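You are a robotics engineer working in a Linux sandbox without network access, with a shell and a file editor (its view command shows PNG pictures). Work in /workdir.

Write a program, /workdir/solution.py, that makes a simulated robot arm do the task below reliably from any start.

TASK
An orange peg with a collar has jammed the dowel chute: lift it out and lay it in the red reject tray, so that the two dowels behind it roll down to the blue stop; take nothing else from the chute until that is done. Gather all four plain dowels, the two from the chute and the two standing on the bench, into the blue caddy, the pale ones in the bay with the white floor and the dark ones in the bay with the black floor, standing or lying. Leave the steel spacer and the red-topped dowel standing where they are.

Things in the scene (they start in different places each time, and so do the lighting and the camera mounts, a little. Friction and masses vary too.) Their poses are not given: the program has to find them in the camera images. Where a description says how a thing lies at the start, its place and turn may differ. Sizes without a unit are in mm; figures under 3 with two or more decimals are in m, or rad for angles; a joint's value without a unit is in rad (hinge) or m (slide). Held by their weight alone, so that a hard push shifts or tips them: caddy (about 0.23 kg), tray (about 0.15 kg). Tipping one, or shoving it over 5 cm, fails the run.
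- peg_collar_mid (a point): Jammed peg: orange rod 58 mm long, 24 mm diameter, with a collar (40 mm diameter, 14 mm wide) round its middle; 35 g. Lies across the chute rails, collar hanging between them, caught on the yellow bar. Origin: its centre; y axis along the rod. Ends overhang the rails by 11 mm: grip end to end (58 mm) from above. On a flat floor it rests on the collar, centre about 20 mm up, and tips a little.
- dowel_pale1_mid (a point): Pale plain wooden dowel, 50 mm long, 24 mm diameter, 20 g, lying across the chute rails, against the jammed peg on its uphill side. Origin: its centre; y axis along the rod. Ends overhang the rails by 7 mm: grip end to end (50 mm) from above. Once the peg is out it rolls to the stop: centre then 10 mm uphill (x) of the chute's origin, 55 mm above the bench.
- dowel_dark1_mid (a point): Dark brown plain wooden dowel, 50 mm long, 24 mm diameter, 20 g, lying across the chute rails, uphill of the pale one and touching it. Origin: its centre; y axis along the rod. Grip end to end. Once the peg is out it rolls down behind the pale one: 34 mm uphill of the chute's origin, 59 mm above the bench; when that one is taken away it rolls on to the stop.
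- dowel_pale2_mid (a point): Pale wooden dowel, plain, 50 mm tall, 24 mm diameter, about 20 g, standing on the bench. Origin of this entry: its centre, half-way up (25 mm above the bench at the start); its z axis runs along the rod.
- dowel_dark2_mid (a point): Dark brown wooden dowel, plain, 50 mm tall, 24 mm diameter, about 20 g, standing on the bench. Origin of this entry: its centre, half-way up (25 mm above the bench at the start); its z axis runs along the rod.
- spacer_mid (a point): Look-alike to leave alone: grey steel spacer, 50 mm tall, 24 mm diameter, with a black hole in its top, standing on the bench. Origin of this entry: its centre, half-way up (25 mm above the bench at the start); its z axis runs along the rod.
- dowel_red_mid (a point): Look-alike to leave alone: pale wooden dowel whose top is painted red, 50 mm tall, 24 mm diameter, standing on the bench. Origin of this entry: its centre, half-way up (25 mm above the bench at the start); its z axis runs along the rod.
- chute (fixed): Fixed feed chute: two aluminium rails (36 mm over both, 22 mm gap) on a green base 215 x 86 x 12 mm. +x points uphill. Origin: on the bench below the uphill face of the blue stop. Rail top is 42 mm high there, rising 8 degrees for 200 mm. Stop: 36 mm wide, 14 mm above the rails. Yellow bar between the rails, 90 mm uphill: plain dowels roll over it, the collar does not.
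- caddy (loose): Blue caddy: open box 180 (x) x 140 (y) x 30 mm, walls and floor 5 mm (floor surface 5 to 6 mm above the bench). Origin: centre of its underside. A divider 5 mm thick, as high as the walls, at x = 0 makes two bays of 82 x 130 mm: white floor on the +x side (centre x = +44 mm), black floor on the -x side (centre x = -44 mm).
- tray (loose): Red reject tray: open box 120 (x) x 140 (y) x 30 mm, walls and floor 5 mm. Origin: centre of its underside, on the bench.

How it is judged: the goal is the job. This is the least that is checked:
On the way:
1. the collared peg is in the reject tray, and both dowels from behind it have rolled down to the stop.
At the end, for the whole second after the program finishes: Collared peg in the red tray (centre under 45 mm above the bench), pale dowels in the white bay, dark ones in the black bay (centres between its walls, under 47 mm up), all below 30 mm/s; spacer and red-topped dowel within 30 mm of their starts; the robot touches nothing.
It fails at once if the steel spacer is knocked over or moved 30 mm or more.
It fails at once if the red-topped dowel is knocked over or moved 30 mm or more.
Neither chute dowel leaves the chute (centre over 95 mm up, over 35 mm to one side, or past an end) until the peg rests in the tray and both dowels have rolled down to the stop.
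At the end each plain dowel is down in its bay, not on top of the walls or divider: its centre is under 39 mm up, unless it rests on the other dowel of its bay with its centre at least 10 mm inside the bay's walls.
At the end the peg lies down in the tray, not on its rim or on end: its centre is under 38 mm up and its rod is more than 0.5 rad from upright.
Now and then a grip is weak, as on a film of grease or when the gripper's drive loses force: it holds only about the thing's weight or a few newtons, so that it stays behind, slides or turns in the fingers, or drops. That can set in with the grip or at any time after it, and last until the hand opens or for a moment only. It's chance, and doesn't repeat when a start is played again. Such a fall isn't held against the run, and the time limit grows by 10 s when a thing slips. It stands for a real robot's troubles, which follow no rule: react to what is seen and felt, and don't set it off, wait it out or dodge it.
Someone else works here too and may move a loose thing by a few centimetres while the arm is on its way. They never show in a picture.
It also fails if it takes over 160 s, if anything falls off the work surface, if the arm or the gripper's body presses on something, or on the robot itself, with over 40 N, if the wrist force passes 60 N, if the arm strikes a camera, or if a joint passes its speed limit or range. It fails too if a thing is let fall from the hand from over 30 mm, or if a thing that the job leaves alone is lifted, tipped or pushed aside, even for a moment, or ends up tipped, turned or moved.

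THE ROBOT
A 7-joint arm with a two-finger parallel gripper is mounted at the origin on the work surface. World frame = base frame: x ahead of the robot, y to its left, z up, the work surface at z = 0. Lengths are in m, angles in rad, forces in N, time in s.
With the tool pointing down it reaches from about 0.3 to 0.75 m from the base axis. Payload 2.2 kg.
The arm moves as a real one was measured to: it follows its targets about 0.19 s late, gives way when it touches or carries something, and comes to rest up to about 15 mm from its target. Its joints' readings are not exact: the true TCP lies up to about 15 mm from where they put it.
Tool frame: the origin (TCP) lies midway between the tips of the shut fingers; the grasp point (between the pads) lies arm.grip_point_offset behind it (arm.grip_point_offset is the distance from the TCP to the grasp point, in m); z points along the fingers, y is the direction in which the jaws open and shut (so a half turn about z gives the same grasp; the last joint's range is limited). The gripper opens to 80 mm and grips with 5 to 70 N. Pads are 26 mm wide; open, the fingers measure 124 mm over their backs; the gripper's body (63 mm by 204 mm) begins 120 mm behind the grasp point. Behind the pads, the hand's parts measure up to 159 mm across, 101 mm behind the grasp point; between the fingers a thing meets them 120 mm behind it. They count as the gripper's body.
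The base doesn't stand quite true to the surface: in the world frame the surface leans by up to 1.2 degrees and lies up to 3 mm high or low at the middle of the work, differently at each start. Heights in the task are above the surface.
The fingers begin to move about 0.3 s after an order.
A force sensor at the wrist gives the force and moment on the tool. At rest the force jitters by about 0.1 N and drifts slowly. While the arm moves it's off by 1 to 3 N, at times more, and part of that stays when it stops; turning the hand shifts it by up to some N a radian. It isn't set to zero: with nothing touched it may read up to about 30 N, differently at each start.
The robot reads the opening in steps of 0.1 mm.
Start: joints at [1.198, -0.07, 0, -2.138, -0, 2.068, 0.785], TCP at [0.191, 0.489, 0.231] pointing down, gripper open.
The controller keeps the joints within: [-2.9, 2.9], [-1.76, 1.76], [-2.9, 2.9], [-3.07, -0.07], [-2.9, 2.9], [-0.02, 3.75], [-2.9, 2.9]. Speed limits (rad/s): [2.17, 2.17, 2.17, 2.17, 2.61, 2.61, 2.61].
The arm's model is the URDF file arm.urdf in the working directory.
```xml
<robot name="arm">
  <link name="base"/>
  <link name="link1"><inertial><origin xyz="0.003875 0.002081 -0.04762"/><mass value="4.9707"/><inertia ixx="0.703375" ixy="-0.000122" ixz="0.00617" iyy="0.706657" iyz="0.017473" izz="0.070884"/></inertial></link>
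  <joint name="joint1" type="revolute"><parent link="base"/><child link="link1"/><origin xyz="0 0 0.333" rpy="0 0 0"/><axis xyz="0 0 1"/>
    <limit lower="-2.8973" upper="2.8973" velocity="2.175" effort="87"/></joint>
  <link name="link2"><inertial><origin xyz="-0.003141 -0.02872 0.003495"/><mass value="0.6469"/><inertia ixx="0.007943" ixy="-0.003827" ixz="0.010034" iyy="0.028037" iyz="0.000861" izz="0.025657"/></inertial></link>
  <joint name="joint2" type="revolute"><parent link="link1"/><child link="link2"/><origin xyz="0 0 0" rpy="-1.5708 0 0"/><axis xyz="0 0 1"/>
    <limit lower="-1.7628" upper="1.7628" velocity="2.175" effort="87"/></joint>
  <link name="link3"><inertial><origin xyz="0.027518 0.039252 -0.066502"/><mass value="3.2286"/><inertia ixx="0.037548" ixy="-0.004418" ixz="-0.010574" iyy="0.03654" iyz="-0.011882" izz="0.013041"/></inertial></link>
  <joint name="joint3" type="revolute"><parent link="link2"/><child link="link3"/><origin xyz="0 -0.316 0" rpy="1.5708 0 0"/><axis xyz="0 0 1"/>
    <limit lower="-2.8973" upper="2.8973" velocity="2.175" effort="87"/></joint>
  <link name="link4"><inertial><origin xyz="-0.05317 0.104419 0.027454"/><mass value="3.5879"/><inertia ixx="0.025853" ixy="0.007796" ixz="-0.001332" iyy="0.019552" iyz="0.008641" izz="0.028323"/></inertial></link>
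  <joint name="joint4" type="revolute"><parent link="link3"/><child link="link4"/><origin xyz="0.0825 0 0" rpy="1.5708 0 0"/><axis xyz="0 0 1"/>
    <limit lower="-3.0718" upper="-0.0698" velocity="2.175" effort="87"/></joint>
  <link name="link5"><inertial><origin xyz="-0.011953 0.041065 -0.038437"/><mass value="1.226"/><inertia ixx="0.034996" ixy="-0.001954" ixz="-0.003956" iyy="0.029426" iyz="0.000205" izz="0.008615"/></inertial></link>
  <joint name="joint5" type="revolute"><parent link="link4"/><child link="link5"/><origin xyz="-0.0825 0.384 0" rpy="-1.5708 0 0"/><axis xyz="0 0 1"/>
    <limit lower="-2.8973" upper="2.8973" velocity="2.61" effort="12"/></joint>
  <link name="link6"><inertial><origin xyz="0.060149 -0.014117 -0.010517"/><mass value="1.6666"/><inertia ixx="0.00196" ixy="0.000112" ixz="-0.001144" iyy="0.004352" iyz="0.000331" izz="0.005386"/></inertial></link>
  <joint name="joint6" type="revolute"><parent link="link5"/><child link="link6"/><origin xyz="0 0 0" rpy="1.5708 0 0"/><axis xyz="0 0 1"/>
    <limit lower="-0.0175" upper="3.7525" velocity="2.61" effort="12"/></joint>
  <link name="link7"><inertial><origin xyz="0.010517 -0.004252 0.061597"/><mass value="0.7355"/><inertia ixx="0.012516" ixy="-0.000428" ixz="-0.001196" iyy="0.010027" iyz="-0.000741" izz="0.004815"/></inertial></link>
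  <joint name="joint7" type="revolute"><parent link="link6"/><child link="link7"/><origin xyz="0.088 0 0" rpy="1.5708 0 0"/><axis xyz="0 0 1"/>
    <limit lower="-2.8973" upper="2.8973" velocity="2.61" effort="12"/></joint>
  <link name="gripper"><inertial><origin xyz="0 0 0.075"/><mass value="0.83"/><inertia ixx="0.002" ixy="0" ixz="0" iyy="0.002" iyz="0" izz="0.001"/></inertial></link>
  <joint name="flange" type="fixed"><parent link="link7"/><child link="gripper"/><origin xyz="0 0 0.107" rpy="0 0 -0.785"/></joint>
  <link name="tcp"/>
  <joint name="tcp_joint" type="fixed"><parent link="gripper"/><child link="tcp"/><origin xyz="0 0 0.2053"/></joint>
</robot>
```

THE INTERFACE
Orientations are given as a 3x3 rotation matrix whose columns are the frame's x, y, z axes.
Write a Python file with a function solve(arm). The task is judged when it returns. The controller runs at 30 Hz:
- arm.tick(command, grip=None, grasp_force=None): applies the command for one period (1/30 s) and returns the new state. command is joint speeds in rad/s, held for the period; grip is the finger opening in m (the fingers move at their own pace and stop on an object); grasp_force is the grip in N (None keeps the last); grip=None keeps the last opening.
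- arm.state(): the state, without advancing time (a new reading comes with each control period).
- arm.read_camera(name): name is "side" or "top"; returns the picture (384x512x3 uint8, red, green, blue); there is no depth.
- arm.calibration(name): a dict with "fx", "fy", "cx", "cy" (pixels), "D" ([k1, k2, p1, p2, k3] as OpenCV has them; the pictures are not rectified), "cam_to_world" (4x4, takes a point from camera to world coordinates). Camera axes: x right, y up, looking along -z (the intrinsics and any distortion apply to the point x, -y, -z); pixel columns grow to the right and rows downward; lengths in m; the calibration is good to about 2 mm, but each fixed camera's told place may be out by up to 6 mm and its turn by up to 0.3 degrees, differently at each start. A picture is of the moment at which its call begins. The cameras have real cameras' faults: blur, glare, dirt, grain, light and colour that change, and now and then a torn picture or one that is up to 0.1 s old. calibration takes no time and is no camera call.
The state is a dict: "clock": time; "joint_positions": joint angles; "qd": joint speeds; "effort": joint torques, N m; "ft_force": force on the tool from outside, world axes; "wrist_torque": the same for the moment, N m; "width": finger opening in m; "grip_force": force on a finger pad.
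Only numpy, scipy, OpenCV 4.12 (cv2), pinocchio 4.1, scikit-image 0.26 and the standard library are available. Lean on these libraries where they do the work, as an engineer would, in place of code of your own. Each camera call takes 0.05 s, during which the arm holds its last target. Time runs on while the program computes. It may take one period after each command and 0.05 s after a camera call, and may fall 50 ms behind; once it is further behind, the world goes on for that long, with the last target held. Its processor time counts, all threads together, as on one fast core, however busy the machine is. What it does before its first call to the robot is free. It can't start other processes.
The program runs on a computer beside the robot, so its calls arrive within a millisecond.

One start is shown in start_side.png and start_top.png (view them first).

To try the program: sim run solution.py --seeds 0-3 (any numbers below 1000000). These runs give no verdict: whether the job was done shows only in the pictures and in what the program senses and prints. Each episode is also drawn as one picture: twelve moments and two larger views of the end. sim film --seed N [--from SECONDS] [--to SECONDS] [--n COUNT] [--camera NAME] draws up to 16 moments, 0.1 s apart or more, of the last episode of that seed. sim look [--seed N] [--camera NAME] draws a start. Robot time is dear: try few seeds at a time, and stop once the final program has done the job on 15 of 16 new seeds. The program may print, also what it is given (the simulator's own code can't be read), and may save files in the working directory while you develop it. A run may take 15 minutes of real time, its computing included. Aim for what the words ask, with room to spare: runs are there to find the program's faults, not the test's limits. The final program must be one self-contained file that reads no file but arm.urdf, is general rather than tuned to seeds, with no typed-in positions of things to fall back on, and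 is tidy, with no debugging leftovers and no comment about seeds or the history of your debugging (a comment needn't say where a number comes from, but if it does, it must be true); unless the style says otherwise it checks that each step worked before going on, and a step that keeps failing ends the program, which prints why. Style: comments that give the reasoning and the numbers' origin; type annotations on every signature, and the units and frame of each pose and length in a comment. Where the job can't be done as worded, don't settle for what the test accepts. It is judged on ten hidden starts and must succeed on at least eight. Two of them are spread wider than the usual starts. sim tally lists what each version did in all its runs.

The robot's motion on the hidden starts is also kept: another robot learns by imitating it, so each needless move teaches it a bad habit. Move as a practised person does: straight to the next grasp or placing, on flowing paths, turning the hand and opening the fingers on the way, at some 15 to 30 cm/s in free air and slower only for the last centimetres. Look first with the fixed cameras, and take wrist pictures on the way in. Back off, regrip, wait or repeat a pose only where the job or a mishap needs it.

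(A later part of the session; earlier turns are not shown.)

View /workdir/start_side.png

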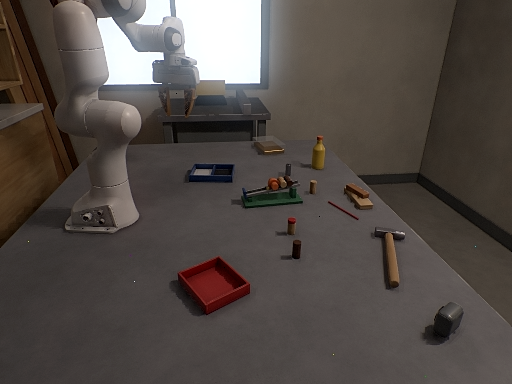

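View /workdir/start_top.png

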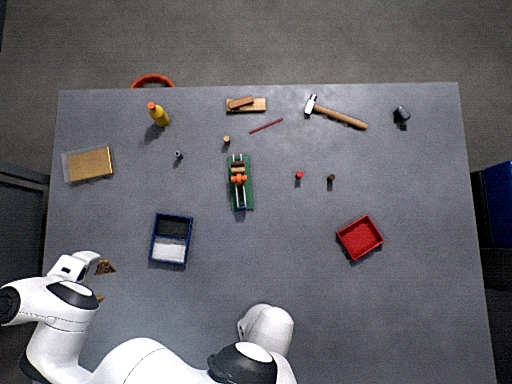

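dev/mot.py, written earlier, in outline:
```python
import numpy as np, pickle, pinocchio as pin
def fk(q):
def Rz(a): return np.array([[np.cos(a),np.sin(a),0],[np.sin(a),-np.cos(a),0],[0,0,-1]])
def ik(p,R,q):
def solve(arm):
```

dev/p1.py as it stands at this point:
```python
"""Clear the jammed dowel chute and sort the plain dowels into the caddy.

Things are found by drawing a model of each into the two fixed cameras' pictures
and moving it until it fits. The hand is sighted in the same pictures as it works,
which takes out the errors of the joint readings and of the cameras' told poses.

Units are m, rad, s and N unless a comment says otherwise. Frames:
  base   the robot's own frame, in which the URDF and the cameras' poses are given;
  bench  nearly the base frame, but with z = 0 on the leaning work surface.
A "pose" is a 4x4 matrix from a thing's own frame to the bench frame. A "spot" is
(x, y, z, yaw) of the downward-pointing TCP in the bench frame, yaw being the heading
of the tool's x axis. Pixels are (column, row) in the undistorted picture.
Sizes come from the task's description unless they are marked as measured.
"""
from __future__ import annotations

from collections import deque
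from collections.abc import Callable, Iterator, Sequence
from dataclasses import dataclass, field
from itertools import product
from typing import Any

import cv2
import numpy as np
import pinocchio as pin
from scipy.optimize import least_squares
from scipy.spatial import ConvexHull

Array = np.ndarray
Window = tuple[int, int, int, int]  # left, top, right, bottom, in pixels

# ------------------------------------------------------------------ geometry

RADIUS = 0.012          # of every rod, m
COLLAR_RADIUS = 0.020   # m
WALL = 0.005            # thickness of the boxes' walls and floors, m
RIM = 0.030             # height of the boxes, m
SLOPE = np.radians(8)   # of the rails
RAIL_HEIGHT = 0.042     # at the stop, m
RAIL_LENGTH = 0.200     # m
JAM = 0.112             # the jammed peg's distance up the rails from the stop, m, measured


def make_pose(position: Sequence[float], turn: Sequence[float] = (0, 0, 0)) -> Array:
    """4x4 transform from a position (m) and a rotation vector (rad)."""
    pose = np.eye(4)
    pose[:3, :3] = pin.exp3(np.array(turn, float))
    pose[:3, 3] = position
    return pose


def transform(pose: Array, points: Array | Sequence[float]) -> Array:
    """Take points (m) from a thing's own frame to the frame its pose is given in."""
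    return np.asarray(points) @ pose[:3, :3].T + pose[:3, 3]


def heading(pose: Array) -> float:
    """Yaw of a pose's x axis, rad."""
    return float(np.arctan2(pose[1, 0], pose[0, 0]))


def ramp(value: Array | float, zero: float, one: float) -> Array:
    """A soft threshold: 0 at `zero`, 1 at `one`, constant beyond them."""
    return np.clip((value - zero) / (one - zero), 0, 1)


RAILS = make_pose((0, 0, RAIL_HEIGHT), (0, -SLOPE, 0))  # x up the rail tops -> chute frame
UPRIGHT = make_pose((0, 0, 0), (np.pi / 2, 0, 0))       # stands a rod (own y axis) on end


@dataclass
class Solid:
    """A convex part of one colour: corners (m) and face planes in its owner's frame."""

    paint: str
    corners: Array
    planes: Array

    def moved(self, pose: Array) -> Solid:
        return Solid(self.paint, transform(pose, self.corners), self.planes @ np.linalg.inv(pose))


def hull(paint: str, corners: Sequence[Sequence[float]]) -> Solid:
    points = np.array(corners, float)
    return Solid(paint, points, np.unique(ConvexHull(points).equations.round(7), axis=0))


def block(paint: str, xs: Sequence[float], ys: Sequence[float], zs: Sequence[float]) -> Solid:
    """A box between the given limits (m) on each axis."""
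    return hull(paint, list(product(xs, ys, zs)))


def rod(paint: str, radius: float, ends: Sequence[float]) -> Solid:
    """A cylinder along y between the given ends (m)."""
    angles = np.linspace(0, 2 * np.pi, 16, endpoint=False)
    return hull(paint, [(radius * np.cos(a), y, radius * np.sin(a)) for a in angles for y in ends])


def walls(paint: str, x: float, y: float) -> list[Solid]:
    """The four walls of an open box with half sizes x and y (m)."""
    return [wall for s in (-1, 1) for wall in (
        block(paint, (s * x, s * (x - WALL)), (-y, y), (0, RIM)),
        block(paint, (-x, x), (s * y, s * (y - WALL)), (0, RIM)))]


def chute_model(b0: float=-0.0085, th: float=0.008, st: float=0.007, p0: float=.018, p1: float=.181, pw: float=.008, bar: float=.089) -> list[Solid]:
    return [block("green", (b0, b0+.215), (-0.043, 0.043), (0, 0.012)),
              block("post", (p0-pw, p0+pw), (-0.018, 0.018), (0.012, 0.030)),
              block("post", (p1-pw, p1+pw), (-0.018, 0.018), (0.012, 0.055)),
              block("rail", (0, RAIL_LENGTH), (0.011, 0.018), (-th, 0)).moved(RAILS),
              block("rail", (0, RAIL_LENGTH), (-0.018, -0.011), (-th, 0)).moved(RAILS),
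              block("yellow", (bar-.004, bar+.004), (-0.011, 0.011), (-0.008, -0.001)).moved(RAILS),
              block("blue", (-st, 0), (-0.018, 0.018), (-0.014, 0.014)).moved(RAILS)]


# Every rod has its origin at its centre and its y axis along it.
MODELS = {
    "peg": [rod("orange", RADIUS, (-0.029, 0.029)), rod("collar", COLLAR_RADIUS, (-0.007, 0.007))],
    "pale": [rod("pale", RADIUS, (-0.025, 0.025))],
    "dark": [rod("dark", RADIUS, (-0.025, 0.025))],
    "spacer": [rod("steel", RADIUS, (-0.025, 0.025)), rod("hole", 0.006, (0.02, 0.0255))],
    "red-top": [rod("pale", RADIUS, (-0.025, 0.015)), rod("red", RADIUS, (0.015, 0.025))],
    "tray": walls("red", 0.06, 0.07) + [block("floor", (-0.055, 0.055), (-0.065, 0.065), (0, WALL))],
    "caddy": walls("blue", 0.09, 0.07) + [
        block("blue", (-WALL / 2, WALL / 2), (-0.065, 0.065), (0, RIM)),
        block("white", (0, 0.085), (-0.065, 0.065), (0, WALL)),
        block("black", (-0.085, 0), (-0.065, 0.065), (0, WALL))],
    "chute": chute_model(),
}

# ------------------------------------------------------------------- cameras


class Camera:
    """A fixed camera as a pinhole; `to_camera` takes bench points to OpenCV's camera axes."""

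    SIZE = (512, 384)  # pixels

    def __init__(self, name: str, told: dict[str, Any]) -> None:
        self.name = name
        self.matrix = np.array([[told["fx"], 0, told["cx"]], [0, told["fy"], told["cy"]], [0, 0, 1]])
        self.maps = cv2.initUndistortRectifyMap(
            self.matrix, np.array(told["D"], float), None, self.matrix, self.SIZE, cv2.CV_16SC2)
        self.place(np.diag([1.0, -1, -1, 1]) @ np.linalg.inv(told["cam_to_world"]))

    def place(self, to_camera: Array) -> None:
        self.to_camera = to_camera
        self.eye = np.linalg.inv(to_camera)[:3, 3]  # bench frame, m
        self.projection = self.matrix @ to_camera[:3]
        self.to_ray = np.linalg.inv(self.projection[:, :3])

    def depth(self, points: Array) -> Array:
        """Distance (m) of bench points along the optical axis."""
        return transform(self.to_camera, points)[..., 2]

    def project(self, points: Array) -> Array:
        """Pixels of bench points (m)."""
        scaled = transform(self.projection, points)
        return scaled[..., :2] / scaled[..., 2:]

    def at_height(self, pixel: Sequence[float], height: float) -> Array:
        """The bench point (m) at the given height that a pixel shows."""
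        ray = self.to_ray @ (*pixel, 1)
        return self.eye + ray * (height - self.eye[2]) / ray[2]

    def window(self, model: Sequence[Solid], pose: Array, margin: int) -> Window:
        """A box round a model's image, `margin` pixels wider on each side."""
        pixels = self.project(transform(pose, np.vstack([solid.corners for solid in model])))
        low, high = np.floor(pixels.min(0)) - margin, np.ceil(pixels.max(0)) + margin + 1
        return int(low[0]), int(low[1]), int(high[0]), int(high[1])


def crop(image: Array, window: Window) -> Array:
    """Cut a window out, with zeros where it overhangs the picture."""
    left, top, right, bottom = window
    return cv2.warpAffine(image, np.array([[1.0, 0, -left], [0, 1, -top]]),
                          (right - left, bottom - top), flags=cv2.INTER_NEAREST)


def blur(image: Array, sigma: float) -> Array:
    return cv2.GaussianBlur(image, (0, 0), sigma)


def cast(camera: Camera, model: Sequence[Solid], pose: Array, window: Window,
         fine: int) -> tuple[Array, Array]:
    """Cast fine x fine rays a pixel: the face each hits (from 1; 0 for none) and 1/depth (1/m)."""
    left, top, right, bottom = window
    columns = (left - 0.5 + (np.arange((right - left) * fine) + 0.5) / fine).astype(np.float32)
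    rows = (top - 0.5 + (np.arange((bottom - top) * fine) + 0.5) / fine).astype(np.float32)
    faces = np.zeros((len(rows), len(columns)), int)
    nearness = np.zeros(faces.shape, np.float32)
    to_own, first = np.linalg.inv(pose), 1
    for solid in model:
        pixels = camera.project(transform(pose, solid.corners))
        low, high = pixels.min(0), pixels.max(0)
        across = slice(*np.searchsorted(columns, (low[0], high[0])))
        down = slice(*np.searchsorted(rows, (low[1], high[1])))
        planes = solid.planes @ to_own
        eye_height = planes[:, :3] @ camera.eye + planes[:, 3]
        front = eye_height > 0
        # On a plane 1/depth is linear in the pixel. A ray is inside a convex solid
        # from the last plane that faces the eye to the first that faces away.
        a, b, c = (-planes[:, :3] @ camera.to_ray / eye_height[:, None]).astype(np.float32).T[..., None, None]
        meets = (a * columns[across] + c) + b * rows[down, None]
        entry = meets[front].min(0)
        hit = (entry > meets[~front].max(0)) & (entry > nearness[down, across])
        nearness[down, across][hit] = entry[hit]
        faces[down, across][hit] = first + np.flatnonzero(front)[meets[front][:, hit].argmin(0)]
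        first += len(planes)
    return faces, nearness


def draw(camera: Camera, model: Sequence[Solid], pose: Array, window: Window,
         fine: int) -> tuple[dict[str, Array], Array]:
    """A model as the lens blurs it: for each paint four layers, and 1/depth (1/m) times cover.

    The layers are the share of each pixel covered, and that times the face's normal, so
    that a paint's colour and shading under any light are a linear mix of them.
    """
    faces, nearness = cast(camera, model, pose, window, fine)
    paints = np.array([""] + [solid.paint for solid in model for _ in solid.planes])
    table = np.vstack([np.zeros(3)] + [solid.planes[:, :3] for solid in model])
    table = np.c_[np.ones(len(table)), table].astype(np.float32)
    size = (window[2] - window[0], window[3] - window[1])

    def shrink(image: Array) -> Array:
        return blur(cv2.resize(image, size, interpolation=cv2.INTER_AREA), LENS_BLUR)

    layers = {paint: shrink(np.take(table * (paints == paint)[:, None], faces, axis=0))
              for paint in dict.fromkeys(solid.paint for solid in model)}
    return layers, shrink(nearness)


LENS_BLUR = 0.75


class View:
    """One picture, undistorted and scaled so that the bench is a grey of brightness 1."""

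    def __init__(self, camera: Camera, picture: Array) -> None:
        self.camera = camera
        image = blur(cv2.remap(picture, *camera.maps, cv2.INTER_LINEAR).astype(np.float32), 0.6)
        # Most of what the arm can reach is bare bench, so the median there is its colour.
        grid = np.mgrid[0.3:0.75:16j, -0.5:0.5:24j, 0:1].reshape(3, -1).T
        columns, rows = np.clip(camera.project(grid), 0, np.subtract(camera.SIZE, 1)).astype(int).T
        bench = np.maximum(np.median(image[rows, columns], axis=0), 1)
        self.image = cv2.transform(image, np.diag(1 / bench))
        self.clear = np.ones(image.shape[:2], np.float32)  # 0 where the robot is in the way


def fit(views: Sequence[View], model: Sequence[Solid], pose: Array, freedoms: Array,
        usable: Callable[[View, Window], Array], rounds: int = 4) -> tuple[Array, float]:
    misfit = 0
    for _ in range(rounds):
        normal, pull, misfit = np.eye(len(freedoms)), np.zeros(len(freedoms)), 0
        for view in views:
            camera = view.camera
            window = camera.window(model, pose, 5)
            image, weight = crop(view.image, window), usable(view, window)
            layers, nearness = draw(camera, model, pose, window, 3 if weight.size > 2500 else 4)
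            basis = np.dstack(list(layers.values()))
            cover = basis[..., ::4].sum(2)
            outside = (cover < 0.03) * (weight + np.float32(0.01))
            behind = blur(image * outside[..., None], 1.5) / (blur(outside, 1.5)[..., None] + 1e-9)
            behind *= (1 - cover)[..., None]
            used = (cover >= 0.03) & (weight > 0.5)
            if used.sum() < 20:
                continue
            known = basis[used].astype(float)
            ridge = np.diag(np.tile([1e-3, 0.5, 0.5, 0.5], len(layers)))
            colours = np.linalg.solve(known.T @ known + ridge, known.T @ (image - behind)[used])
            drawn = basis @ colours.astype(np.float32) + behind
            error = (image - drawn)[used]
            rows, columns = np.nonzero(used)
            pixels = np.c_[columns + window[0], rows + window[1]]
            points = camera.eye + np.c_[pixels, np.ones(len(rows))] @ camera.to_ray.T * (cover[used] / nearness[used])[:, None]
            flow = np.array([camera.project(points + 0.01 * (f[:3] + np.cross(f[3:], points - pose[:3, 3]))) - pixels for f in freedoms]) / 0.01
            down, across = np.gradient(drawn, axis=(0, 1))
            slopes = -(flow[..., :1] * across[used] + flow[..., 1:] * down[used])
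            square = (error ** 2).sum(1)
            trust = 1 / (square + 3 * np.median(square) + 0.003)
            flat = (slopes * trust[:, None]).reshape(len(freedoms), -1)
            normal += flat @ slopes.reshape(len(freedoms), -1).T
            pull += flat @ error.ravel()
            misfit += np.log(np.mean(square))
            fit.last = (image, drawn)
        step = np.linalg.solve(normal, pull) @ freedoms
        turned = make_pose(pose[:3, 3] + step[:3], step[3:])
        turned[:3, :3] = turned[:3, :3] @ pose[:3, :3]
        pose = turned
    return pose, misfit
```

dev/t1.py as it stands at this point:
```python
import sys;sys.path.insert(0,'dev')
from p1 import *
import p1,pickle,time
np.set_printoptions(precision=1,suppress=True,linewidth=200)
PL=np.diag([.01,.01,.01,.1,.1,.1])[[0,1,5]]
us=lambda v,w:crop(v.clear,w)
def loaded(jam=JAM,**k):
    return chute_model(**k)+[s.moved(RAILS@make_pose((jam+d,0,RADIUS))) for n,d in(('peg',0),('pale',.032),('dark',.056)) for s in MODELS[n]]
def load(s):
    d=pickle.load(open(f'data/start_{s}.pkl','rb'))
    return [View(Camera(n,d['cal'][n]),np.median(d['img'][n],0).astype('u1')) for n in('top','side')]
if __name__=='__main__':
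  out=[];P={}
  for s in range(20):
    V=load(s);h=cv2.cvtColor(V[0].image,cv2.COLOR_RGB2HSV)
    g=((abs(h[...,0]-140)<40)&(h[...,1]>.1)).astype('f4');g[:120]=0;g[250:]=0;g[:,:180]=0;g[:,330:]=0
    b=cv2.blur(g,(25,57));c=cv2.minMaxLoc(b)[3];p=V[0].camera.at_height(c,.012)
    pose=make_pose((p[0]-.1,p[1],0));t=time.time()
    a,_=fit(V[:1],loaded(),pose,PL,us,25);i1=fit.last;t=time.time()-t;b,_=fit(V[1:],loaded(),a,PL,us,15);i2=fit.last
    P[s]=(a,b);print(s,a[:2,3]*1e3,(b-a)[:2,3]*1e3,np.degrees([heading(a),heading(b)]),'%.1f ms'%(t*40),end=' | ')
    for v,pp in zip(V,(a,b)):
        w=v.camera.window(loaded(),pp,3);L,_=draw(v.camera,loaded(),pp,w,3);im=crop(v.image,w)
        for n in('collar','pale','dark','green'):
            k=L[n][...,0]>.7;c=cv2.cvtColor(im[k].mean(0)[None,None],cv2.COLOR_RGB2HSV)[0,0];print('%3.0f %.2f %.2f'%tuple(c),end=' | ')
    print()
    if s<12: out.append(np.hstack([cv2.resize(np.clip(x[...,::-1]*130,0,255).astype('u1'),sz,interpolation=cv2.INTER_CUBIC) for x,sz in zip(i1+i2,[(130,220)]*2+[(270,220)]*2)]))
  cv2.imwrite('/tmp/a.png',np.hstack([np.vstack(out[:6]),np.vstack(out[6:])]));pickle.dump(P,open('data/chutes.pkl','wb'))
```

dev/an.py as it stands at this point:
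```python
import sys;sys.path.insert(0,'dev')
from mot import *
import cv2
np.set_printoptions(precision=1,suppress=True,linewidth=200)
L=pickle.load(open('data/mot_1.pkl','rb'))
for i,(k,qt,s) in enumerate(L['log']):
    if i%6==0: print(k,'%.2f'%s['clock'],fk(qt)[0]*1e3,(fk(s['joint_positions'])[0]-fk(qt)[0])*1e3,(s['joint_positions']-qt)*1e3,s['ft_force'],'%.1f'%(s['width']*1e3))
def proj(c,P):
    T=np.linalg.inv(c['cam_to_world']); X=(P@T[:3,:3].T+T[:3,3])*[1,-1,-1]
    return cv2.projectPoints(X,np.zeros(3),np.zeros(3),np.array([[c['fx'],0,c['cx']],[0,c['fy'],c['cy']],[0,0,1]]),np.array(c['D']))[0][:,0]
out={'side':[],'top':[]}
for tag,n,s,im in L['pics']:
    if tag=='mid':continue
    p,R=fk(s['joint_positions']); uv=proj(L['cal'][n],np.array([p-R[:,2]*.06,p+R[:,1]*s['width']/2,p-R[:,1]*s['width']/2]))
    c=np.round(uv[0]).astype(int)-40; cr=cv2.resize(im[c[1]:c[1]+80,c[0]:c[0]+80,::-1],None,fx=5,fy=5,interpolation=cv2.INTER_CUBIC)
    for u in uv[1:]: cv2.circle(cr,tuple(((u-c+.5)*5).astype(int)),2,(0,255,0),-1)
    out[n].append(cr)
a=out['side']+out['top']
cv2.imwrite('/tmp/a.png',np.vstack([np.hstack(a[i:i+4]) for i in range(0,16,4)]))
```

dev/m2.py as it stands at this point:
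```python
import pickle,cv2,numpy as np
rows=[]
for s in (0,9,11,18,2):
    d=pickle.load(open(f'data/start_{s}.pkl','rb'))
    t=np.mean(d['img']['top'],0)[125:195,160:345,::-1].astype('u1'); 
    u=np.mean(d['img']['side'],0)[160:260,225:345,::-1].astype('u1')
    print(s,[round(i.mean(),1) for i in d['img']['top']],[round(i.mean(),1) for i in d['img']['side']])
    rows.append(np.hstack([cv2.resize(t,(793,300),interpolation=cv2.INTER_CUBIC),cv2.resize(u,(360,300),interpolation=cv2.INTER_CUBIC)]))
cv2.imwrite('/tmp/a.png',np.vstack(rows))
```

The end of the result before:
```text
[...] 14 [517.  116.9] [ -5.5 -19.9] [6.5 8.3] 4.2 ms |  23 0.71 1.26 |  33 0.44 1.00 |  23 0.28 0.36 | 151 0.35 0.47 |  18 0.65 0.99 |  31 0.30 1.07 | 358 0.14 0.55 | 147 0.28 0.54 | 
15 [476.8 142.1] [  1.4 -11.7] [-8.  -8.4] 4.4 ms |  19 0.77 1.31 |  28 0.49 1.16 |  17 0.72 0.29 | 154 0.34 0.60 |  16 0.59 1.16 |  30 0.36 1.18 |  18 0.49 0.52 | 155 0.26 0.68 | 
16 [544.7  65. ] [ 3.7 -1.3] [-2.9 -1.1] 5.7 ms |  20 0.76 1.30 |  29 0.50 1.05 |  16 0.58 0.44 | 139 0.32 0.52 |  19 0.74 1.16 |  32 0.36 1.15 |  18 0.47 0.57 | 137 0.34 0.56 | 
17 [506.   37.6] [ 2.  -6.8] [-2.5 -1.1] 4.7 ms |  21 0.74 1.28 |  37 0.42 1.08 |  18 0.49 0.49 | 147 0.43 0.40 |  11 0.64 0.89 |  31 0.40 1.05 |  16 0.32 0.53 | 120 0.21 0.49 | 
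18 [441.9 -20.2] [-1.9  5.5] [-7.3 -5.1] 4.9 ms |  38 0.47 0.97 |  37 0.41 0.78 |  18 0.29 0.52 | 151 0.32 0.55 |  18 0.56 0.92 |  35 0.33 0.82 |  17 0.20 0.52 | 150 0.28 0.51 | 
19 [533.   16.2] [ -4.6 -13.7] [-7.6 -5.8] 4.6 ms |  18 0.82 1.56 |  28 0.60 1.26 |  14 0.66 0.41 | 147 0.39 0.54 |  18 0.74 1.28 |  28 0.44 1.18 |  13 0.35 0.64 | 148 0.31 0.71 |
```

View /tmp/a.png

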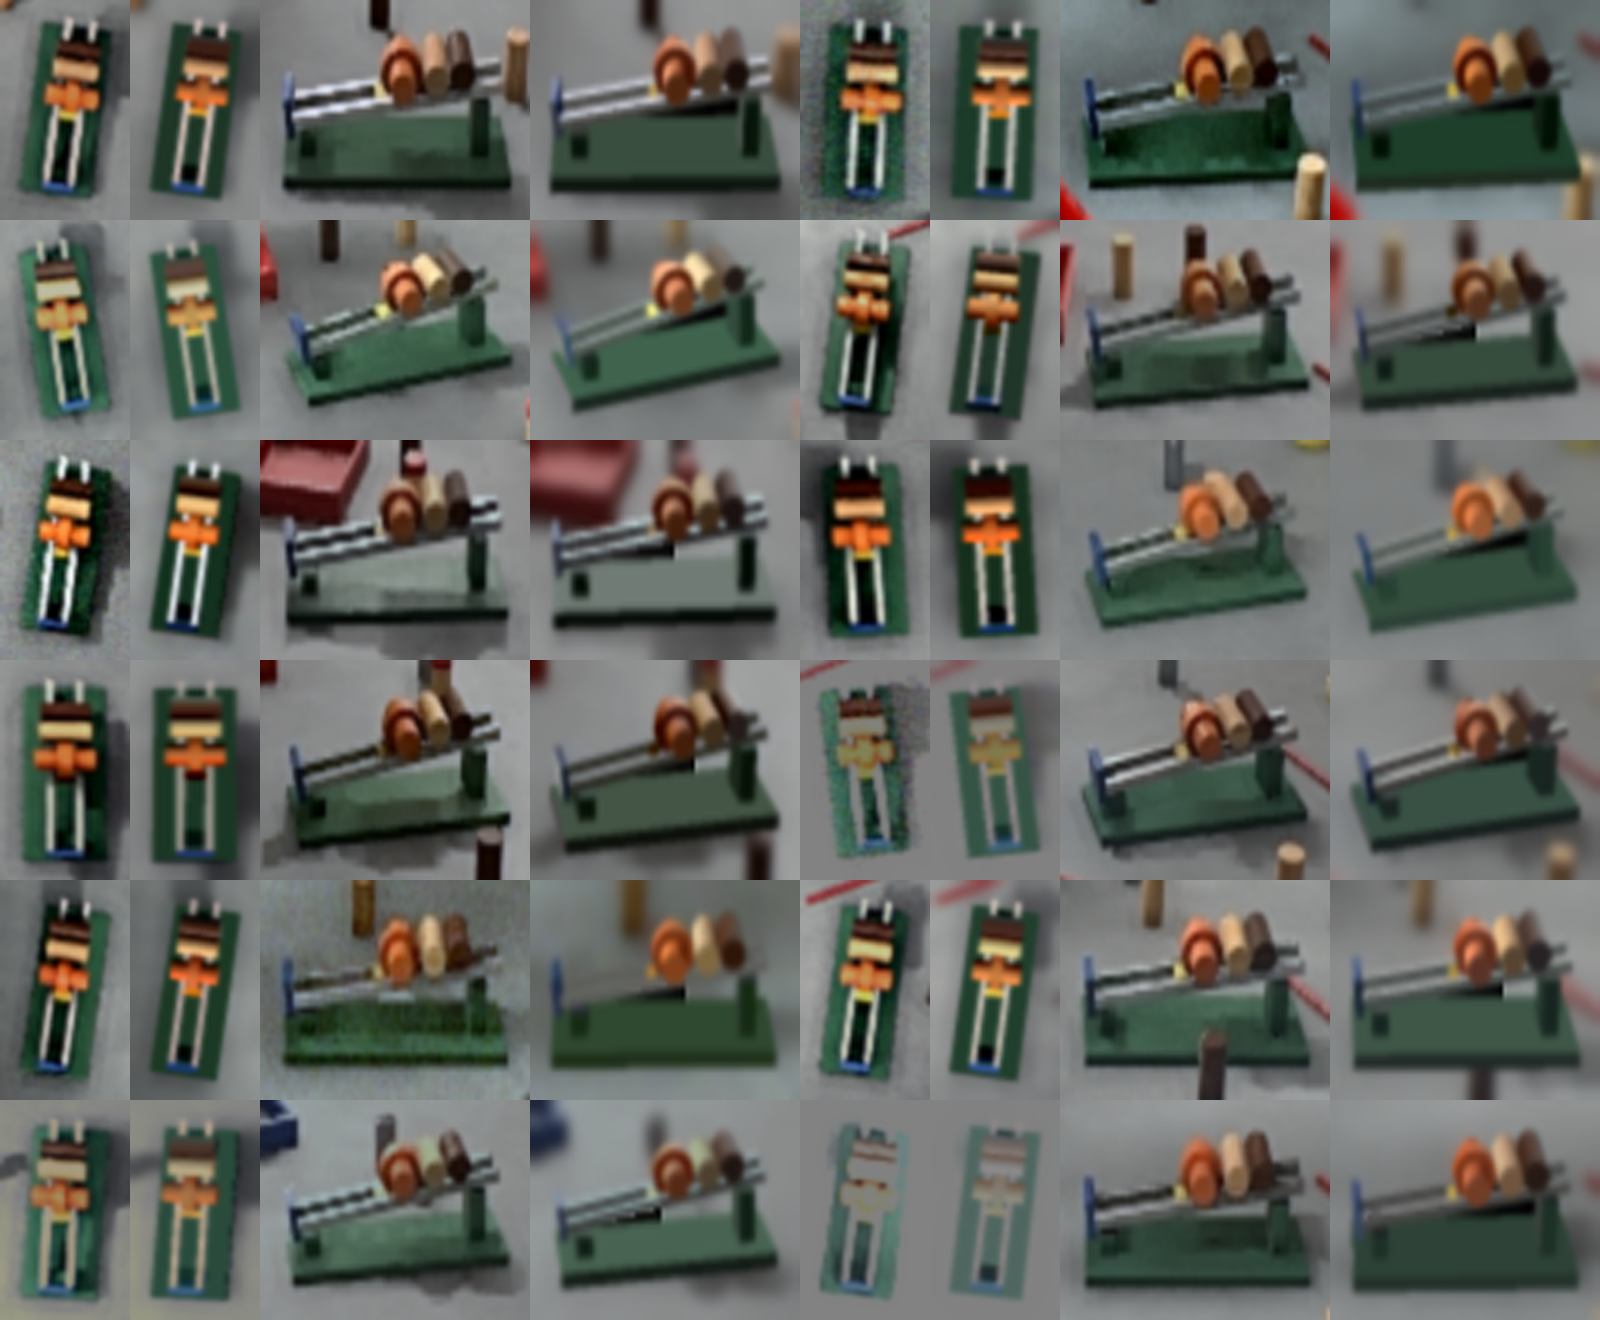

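```bash
cd /workdir; python3 - <<'E'
s=open('dev/p1.py').read()
s=s.replace("behind = blur(image * outside[..., None], 1.5) / (blur(outside, 1.5)[..., None] + 1e-9)","behind = (blur(image * outside[..., None], 1.5) + 1e-4) / (blur(outside, 1.5)[..., None] + 1e-4)")
open('dev/p1.py','w').write(s)
E
cat > dev/t2.py <<'E'
import sys;sys.path.insert(0,'dev')
from t1 import *
from multiprocessing import Pool
cv2.setNumThreads(0)
P=pickle.load(open('data/chutes.pkl','rb'));VV={s:load(s) for s in P}
par=dict(jam=.112,b0=-.0085,th=.008,st=.007,p0=.018,p1=.181,pw=.008,bar=.089,lb=.0075)
def cost(k):
    k=dict(k);p1.LENS_BLUR=k.pop('lb')*100;m=loaded(**k)
    return np.mean([[fit([v],m,p,PL,us,5)[1] for v,p in zip(VV[s],P[s])] for s in P],0)
with Pool(4) as pool:
  for it in range(2):
    for n in par:
        ds=np.array([-.002,-.001,0,.001,.002]);c=np.array(pool.map(cost,[{**par,n:par[n]+d} for d in ds]))
        par[n]+=ds[c.sum(1).argmin()]
        if it:print(n,round(par[n],4),c.T.ravel()*100)
E
OMP_NUM_THREADS=1 OPENBLAS_NUM_THREADS=1 python3 dev/t2.py
```

```text
jam 0.108 [-281.3 -280.6 -278.9 -276.8 -274.3 -318.1 -317.3 -314.8 -310.9 -306. ]
b0 -0.0075 [-280.8 -281.2 -281.3 -281.8 -281.3 -318.6 -318.7 -318.1 -317.  -315.4]
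th 0.009 [-281.2 -281.2 -281.2 -281.2 -281.4 -314.4 -318.  -318.7 -316.5 -313.9]
st 0.005 [-280.8 -281.1 -281.2 -281.3 -281.3 -318.5 -318.6 -318.7 -318.1 -317.5]
p0 0.015 [-281.  -281.  -281.2 -281.4 -281.6 -319.1 -318.9 -318.7 -318.2 -317.8]
p1 0.181 [-280.6 -280.7 -281.  -281.1 -281.2 -318.6 -318.5 -319.1 -317.9 -315.9]
pw 0.008 [-280.2 -280.6 -281.  -281.2 -281.4 -318.1 -318.6 -319.1 -317.9 -316.1]
bar 0.085 [-282.  -281.6 -281.  -280.1 -278.8 -318.7 -319.  -319.1 -318.8 -318.3]
lb 0.0065 [-274.  -279.8 -282.  -281.6 -280.1 -318.8 -321.  -318.7 -311.7 -307.9]
```

```bash
cd /workdir; sed -i 's/^par=.*/par=dict(jam=.106,b0=-.008,th=.009,st=.006,p0=.015,p1=.181,pw=.008,bar=.086,lb=.007)/; s/PL,us,5)/PL,us,8)/' dev/t2.py; OMP_NUM_THREADS=1 OPENBLAS_NUM_THREADS=1 python3 dev/t2.py
```

```text
jam 0.107 [-282.4 -282.4 -282.7 -281.3 -279.4 -321.5 -323.4 -323.3 -320.9 -317.9]
b0 -0.008 [-281.  -281.9 -282.7 -282.7 -281.8 -322.9 -323.6 -323.3 -321.5 -320.2]
th 0.009 [-282.6 -282.5 -282.7 -282.6 -282.6 -318.8 -322.  -323.3 -320.7 -317.8]
st 0.006 [-282.2 -282.5 -282.7 -282.8 -282.6 -322.3 -323.1 -323.3 -322.8 -322.2]
p0 0.016 [-282.3 -282.4 -282.7 -282.8 -282.9 -323.1 -323.4 -323.3 -322.9 -322.4]
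p1 0.179 [-282.3 -282.5 -282.7 -282.8 -282.8 -321.5 -323.  -323.3 -322.3 -321. ]
pw 0.008 [-281.8 -282.2 -282.7 -283.1 -283.5 -321.5 -323.1 -323.3 -321.9 -320. ]
bar 0.085 [-282.  -282.5 -282.7 -282.2 -281.3 -322.3 -323.  -323.3 -323.2 -322.7]
lb 0.007 [-270.9 -278.9 -282.7 -282.9 -281.6 -319.2 -323.4 -323.3 -316.9 -312. ]
```

```bash
cd /workdir; sed -i 's/^LENS_BLUR = .*/LENS_BLUR = 0.7/' dev/p1.py; cat > dev/t3.py <<'E'
import sys;sys.path.insert(0,'dev')
from t1 import *
from mot import fk
from multiprocessing import Pool
cv2.setNumThreads(0)
L=pickle.load(open('data/mot_1.pkl','rb'));C={n:Camera(n,L['cal'][n]) for n in L['cal']}
def fingers(w,t0,t1,t2,t3,w0,w3,z2,z3,gap):
    return [hull('finger',[(sx*(w0+(w3-w0)*z/z3),s*(w/2+gap+t*k),-z) for z,t in((0,t0),(.038,t1),(z2,t2),(z3,t3)) for k in(0,1) for sx in(-1,1)]) for s in(-1,1)]
par=dict(t0=.003,t1=.021,t2=.038,t3=.039,w0=.011,w3=.014,z2=.08,z3=.12,gap=0)
S=[]
for tag,n,s,im in L['pics']:
    p,R=fk(s['joint_positions']);T=np.eye(4);T[:3,:3]=R;T[:3,3]=p
    S.append([tag,View(C[n],im),T,s['width']])
F=[x for x in S if x[1].camera.name=='side' and x[0]!='start']
fr=lambda c:np.c_[c.to_camera[:2,:3]*.01,np.zeros((2,3))]
for x in F:
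    x.append(fit([x[1]],fingers(x[3],**par),make_pose((-.008,0,-.01))@x[2],fr(x[1].camera),us,12)[0])
def cost(k): return np.mean([fit([x[1]],fingers(x[3],**k),x[4],fr(x[1].camera),us,4)[1] for x in F if x[0]=='rest'])
with Pool(4) as pool:
  for it in range(3):
    for n in par:
        ds=np.array([-.002,-.001,0,.001,.002]);c=np.array(pool.map(cost,[{**par,n:par[n]+d} for d in ds]))
        if it==0:print(n,round(par[n],4),c.T.ravel()*100)
    break
out=[]
for x in F:
    a=fit([x[1]],fingers(x[3],**par),x[4],fr(x[1].camera),us,4)[0];print(x[0],x[2][:3,3]*1e3,(a-x[2])[:3,3]*1e3)
    if x[0]=='rest':out.append(np.vstack([cv2.resize(np.clip(y[...,::-1]*130,0,255).astype('u1'),None,fx=400/len(y),fy=400/len(y),interpolation=cv2.INTER_CUBIC) for y in fit.last]))
cv2.imwrite('/tmp/a.png',np.hstack(out))
out=[]
for x in S:
    if x[1].camera.name=='top':
        m=[rod('cap',.034,(0,.001)).moved(make_pose((0,0,-.393))@UPRIGHT)];c=x[1].camera;u=c.project(transform(x[2],(0,0,-.393)));o=np.round(u).astype(int)-25
        im=cv2.resize(np.clip(crop(x[1].image,(o[0],o[1],o[0]+50,o[1]+50))[...,::-1]*170,0,255).astype('u1'),None,fx=6,fy=6,interpolation=cv2.INTER_CUBIC)
        for p in c.project(transform(x[2],m[0].corners)):cv2.circle(im,tuple(((p-o+.5)*6).astype(int)),1,(0,255,0),-1)
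        out.append(im)
cv2.imwrite('/tmp/b.png',np.vstack([np.hstack(out[i:i+5]) for i in(0,5,10)]))
E
OMP_NUM_THREADS=1 OPENBLAS_NUM_THREADS=1 python3 dev/t3.py
```

View /tmp/a.png

View /tmp/b.png

```text
t0 0.003 [-260.1 -260.4 -260.1 -259.5 -258.9]
t1 0.021 [-259.9 -260.1 -260.1 -260.1 -259.5]
t2 0.038 [-262.6 -261.9 -260.1 -258.2 -254.6]
t3 0.039 [-260.9 -260.8 -260.1 -258.8 -255.9]
w0 0.011 [-252.3 -257.1 -260.1 -260.1 -256.3]
w3 0.014 [-264.  -263.  -260.1 -252.4 -243.4]
z2 0.08 [-259.7 -260.  -260.1 -260.4 -260.5]
z3 0.12 [-262.5 -261.4 -260.1 -259.9 -258.7]
gap 0 [-255.  -260.  -260.1 -254.7 -248.1]
mid [322.8 333.9 203.3] [ -5.8  -3.4 -16.5]
rest [544.1  48.8 158.5] [-6.8  0.2 -9.3]
mid [551.9  23.3 156.8] [-6.8  0.3 -8.9]
rest [ 619.8 -150.4  127. ] [-6.6  0.6 -8.2]
mid [ 619.8 -150.4  127. ] [-6.7  0.8 -7.9]
rest [ 619.9 -150.3  127. ] [-5.9  1.7 -5.7]
mid [ 578.1 -121.8  107.1] [-5.4  2.1 -4.6]
rest [378.6   0.3  68. ] [-7.3  1.6 -6.2]
mid [378.8   0.3  68.1] [-7.3  1.3 -6.9]
rest [379.2   0.3  68.2] [-6.   1.3 -6.6]
mid [396.2  55.1  81.1] [-5.9  1.4 -6.3]
rest [448.6 250.9 117.2] [-6.5  0.2 -9.1]
mid [466.6 245.4 122.6] [-6.8  0.  -9.6]
rest [619.7 196.8 126.8] [ -7.5  -0.9 -11.7]
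```

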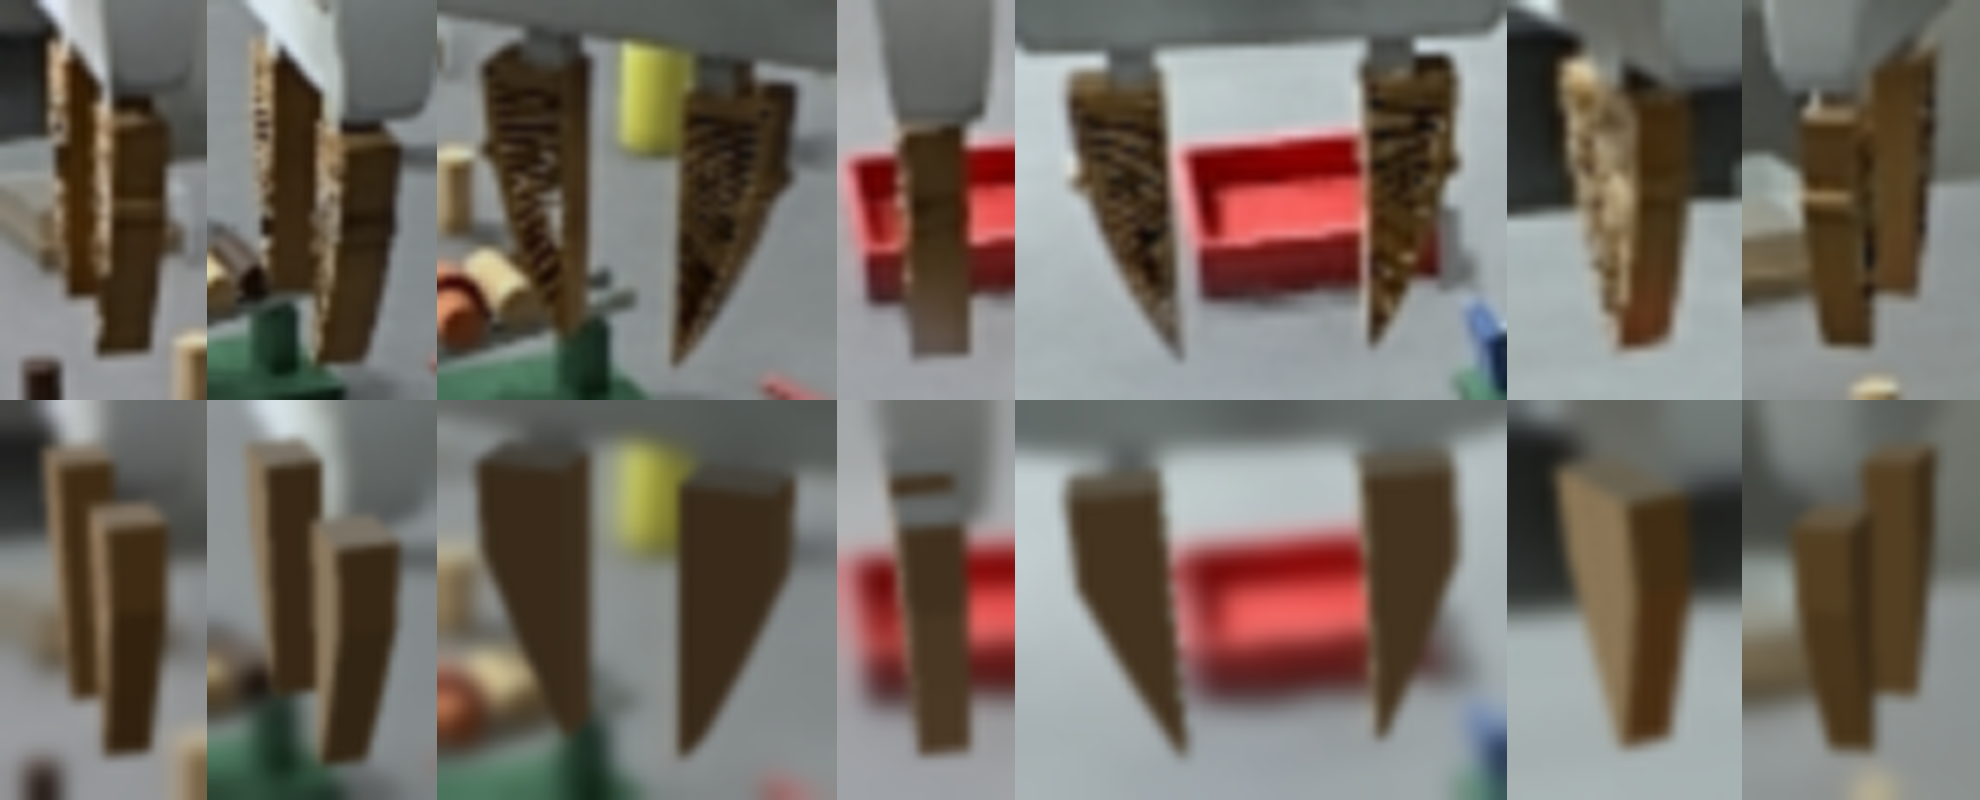

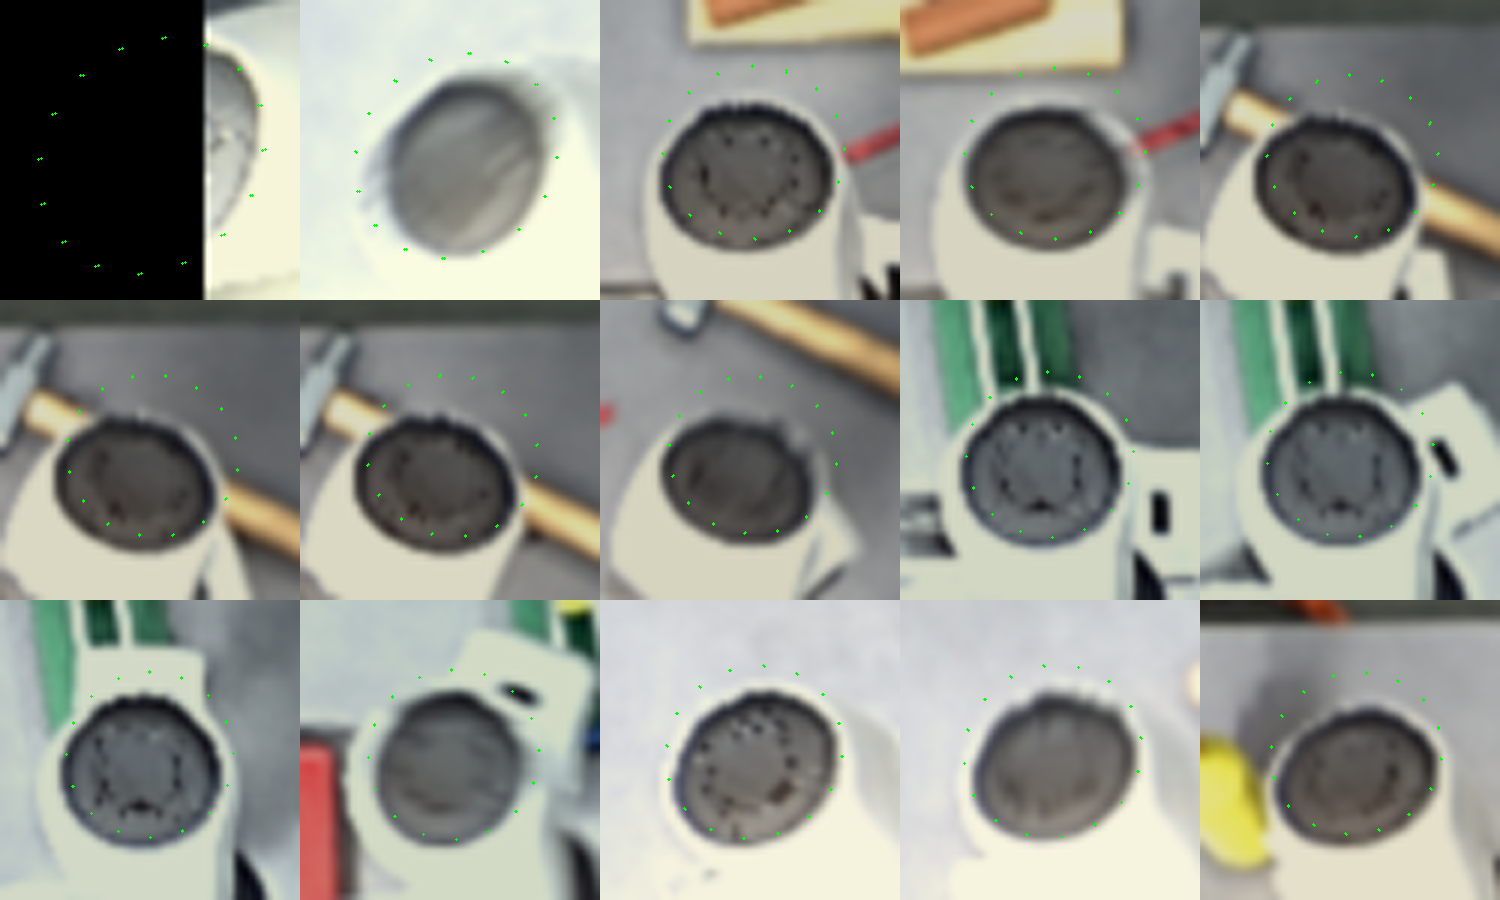

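```bash
cd /workdir; cat > dev/t4.py <<'E'
exec(open('dev/t3.py').read().split('def cost')[0])
import mot
from scipy.optimize import minimize
par=dict(t0=.002,t1=.021,t2=.035,t3=.037,w0=.0118,w3=.0125,z2=.08,z3=.118,gap=0)
for x in F:
    b=block('b',(-.034,.034),(-.104,.104),(-.135,-.22));cv2.fillConvexPoly(x[1].clear,cv2.convexHull(x[1].camera.project(transform(x[4],b.corners)).round().astype('i4')),0)
def cost(k): return np.mean([fit([x[1]],fingers(x[3],**k),x[4],fr(x[1].camera),us,6)[1] for x in F if x[0]=='rest'])
T=[]
for (tag,n,s,im),x in zip(L['pics'],S):
    if n=='top' and tag=='rest':
        fk(s['joint_positions']);T.append([x[1],mot.D.oMf[mot.m.getFrameId('link6')].homogeneous.copy()])
cp=dict(r=.033,tilt=.015,ri=.029)
def cap(r,tilt,ri):return [s.moved(make_pose((0,0,0),(0,0,-tilt*20))) for s in(rod('rim',r,(-.0005,0)),rod('cap',ri,(0,.0002)))]
for x in T:x.append(fit([x[0]],cap(**cp),x[1]@make_pose((.083,.072,0)),fr(x[0].camera),us,15)[0])
def cost2(k): return np.mean([fit([x[0]],cap(**k),x[2],fr(x[0].camera),us,6)[1] for x in T])
with Pool(4) as pool:
 for f,pp in((cost,par),(cost2,cp)):
  for it in range(4):
    for n in pp:
        ds=np.array([-.001,-.0005,0,.0005,.001]);c=np.array(pool.map(f,[{**pp,n:pp[n]+d} for d in ds]));pp[n]+=ds[c.argmin()]
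        if it==3:print(n,round(pp[n],4),c.T.ravel()*100)
for x in F:
    a=fit([x[1]],fingers(x[3],**par),x[4],fr(x[1].camera),us,8)[0];print(x[0],x[2][:3,3]*1e3,(a-x[2])[:3,3]*1e3)
for x in T:
    a=fit([x[0]],cap(**cp),x[2],fr(x[0].camera),us,8)[0];print(x[1][:3,3]*1e3,(np.linalg.inv(x[1])@a)[:3,3]*1e3)
E
OMP_NUM_THREADS=1 OPENBLAS_NUM_THREADS=1 python3 dev/t4.py
```

```text
t0 0.0 [-316.7 -317.  -318.2 -317.7 -317.2]
t1 0.0205 [-317.7 -318.1 -318.2 -317.9 -316.8]
t2 0.035 [-316.8 -317.5 -318.2 -317.8 -317.5]
t3 0.038 [-317.  -317.1 -318.2 -318.2 -317.9]
w0 0.0123 [-311.7 -315.8 -318.2 -315.9 -314.2]
w3 0.0125 [-314.8 -317.8 -318.2 -315.3 -311.5]
z2 0.0795 [-317.7 -318.1 -318.2 -318.2 -317.9]
z3 0.1205 [-317.7 -317.8 -318.2 -318.1 -318.1]
gap 0.001 [-315.3 -316.9 -318.2 -315.5 -313.7]
r 0.033 [-336.  -348.1 -350.1 -336.  -315.7]
tilt 0.013 [-345.8 -348.6 -350.1 -348.8 -348.6]
ri 0.029 [-349.8 -350.  -350.1 -348.6 -345.7]
mid [322.8 333.9 203.3] [ -5.3  -3.9 -17.4]
rest [544.1  48.8 158.5] [-7.   0.  -9.6]
mid [551.9  23.3 156.8] [-6.9  0.2 -9.2]
rest [ 619.8 -150.4  127. ] [-6.4  0.7 -8. ]
mid [ 619.8 -150.4  127. ] [-6.3  0.8 -7.7]
rest [ 619.9 -150.3  127. ] [-5.8  1.4 -6.3]
mid [ 578.1 -121.8  107.1] [-5.3  1.2 -6.6]
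rest [378.6   0.3  68. ] [-7.5  1.  -7.7]
mid [378.8   0.3  68.1] [-6.7  1.3 -6.8]
rest [379.2   0.3  68.2] [-5.9  0.5 -8.1]
mid [396.2  55.1  81.1] [-6.3  1.3 -6.7]
rest [448.6 250.9 117.2] [ -6.9  -0.5 -10.7]
mid [466.6 245.4 122.6] [ -7.1  -0.5 -10.7]
rest [619.7 196.8 126.8] [ -7.5  -0.9 -11.7]
[458.8  41.4 471.4] [81.5 71.7 -4. ]
[ 530.6 -128.1  438.1] [78.1 71.4 -3.8]
[ 530.6 -128.1  438.2] [78.2 71.4 -3.8]
[297.7   0.5 382.3] [81.8 71.8 -4. ]
[297.7   0.5 382.3] [82.1 71.8 -4.1]
[368.4 206.  428.4] [85.  71.9 -4.2]
[532.9 169.7 438.2] [82.  71.6 -4. ]
```

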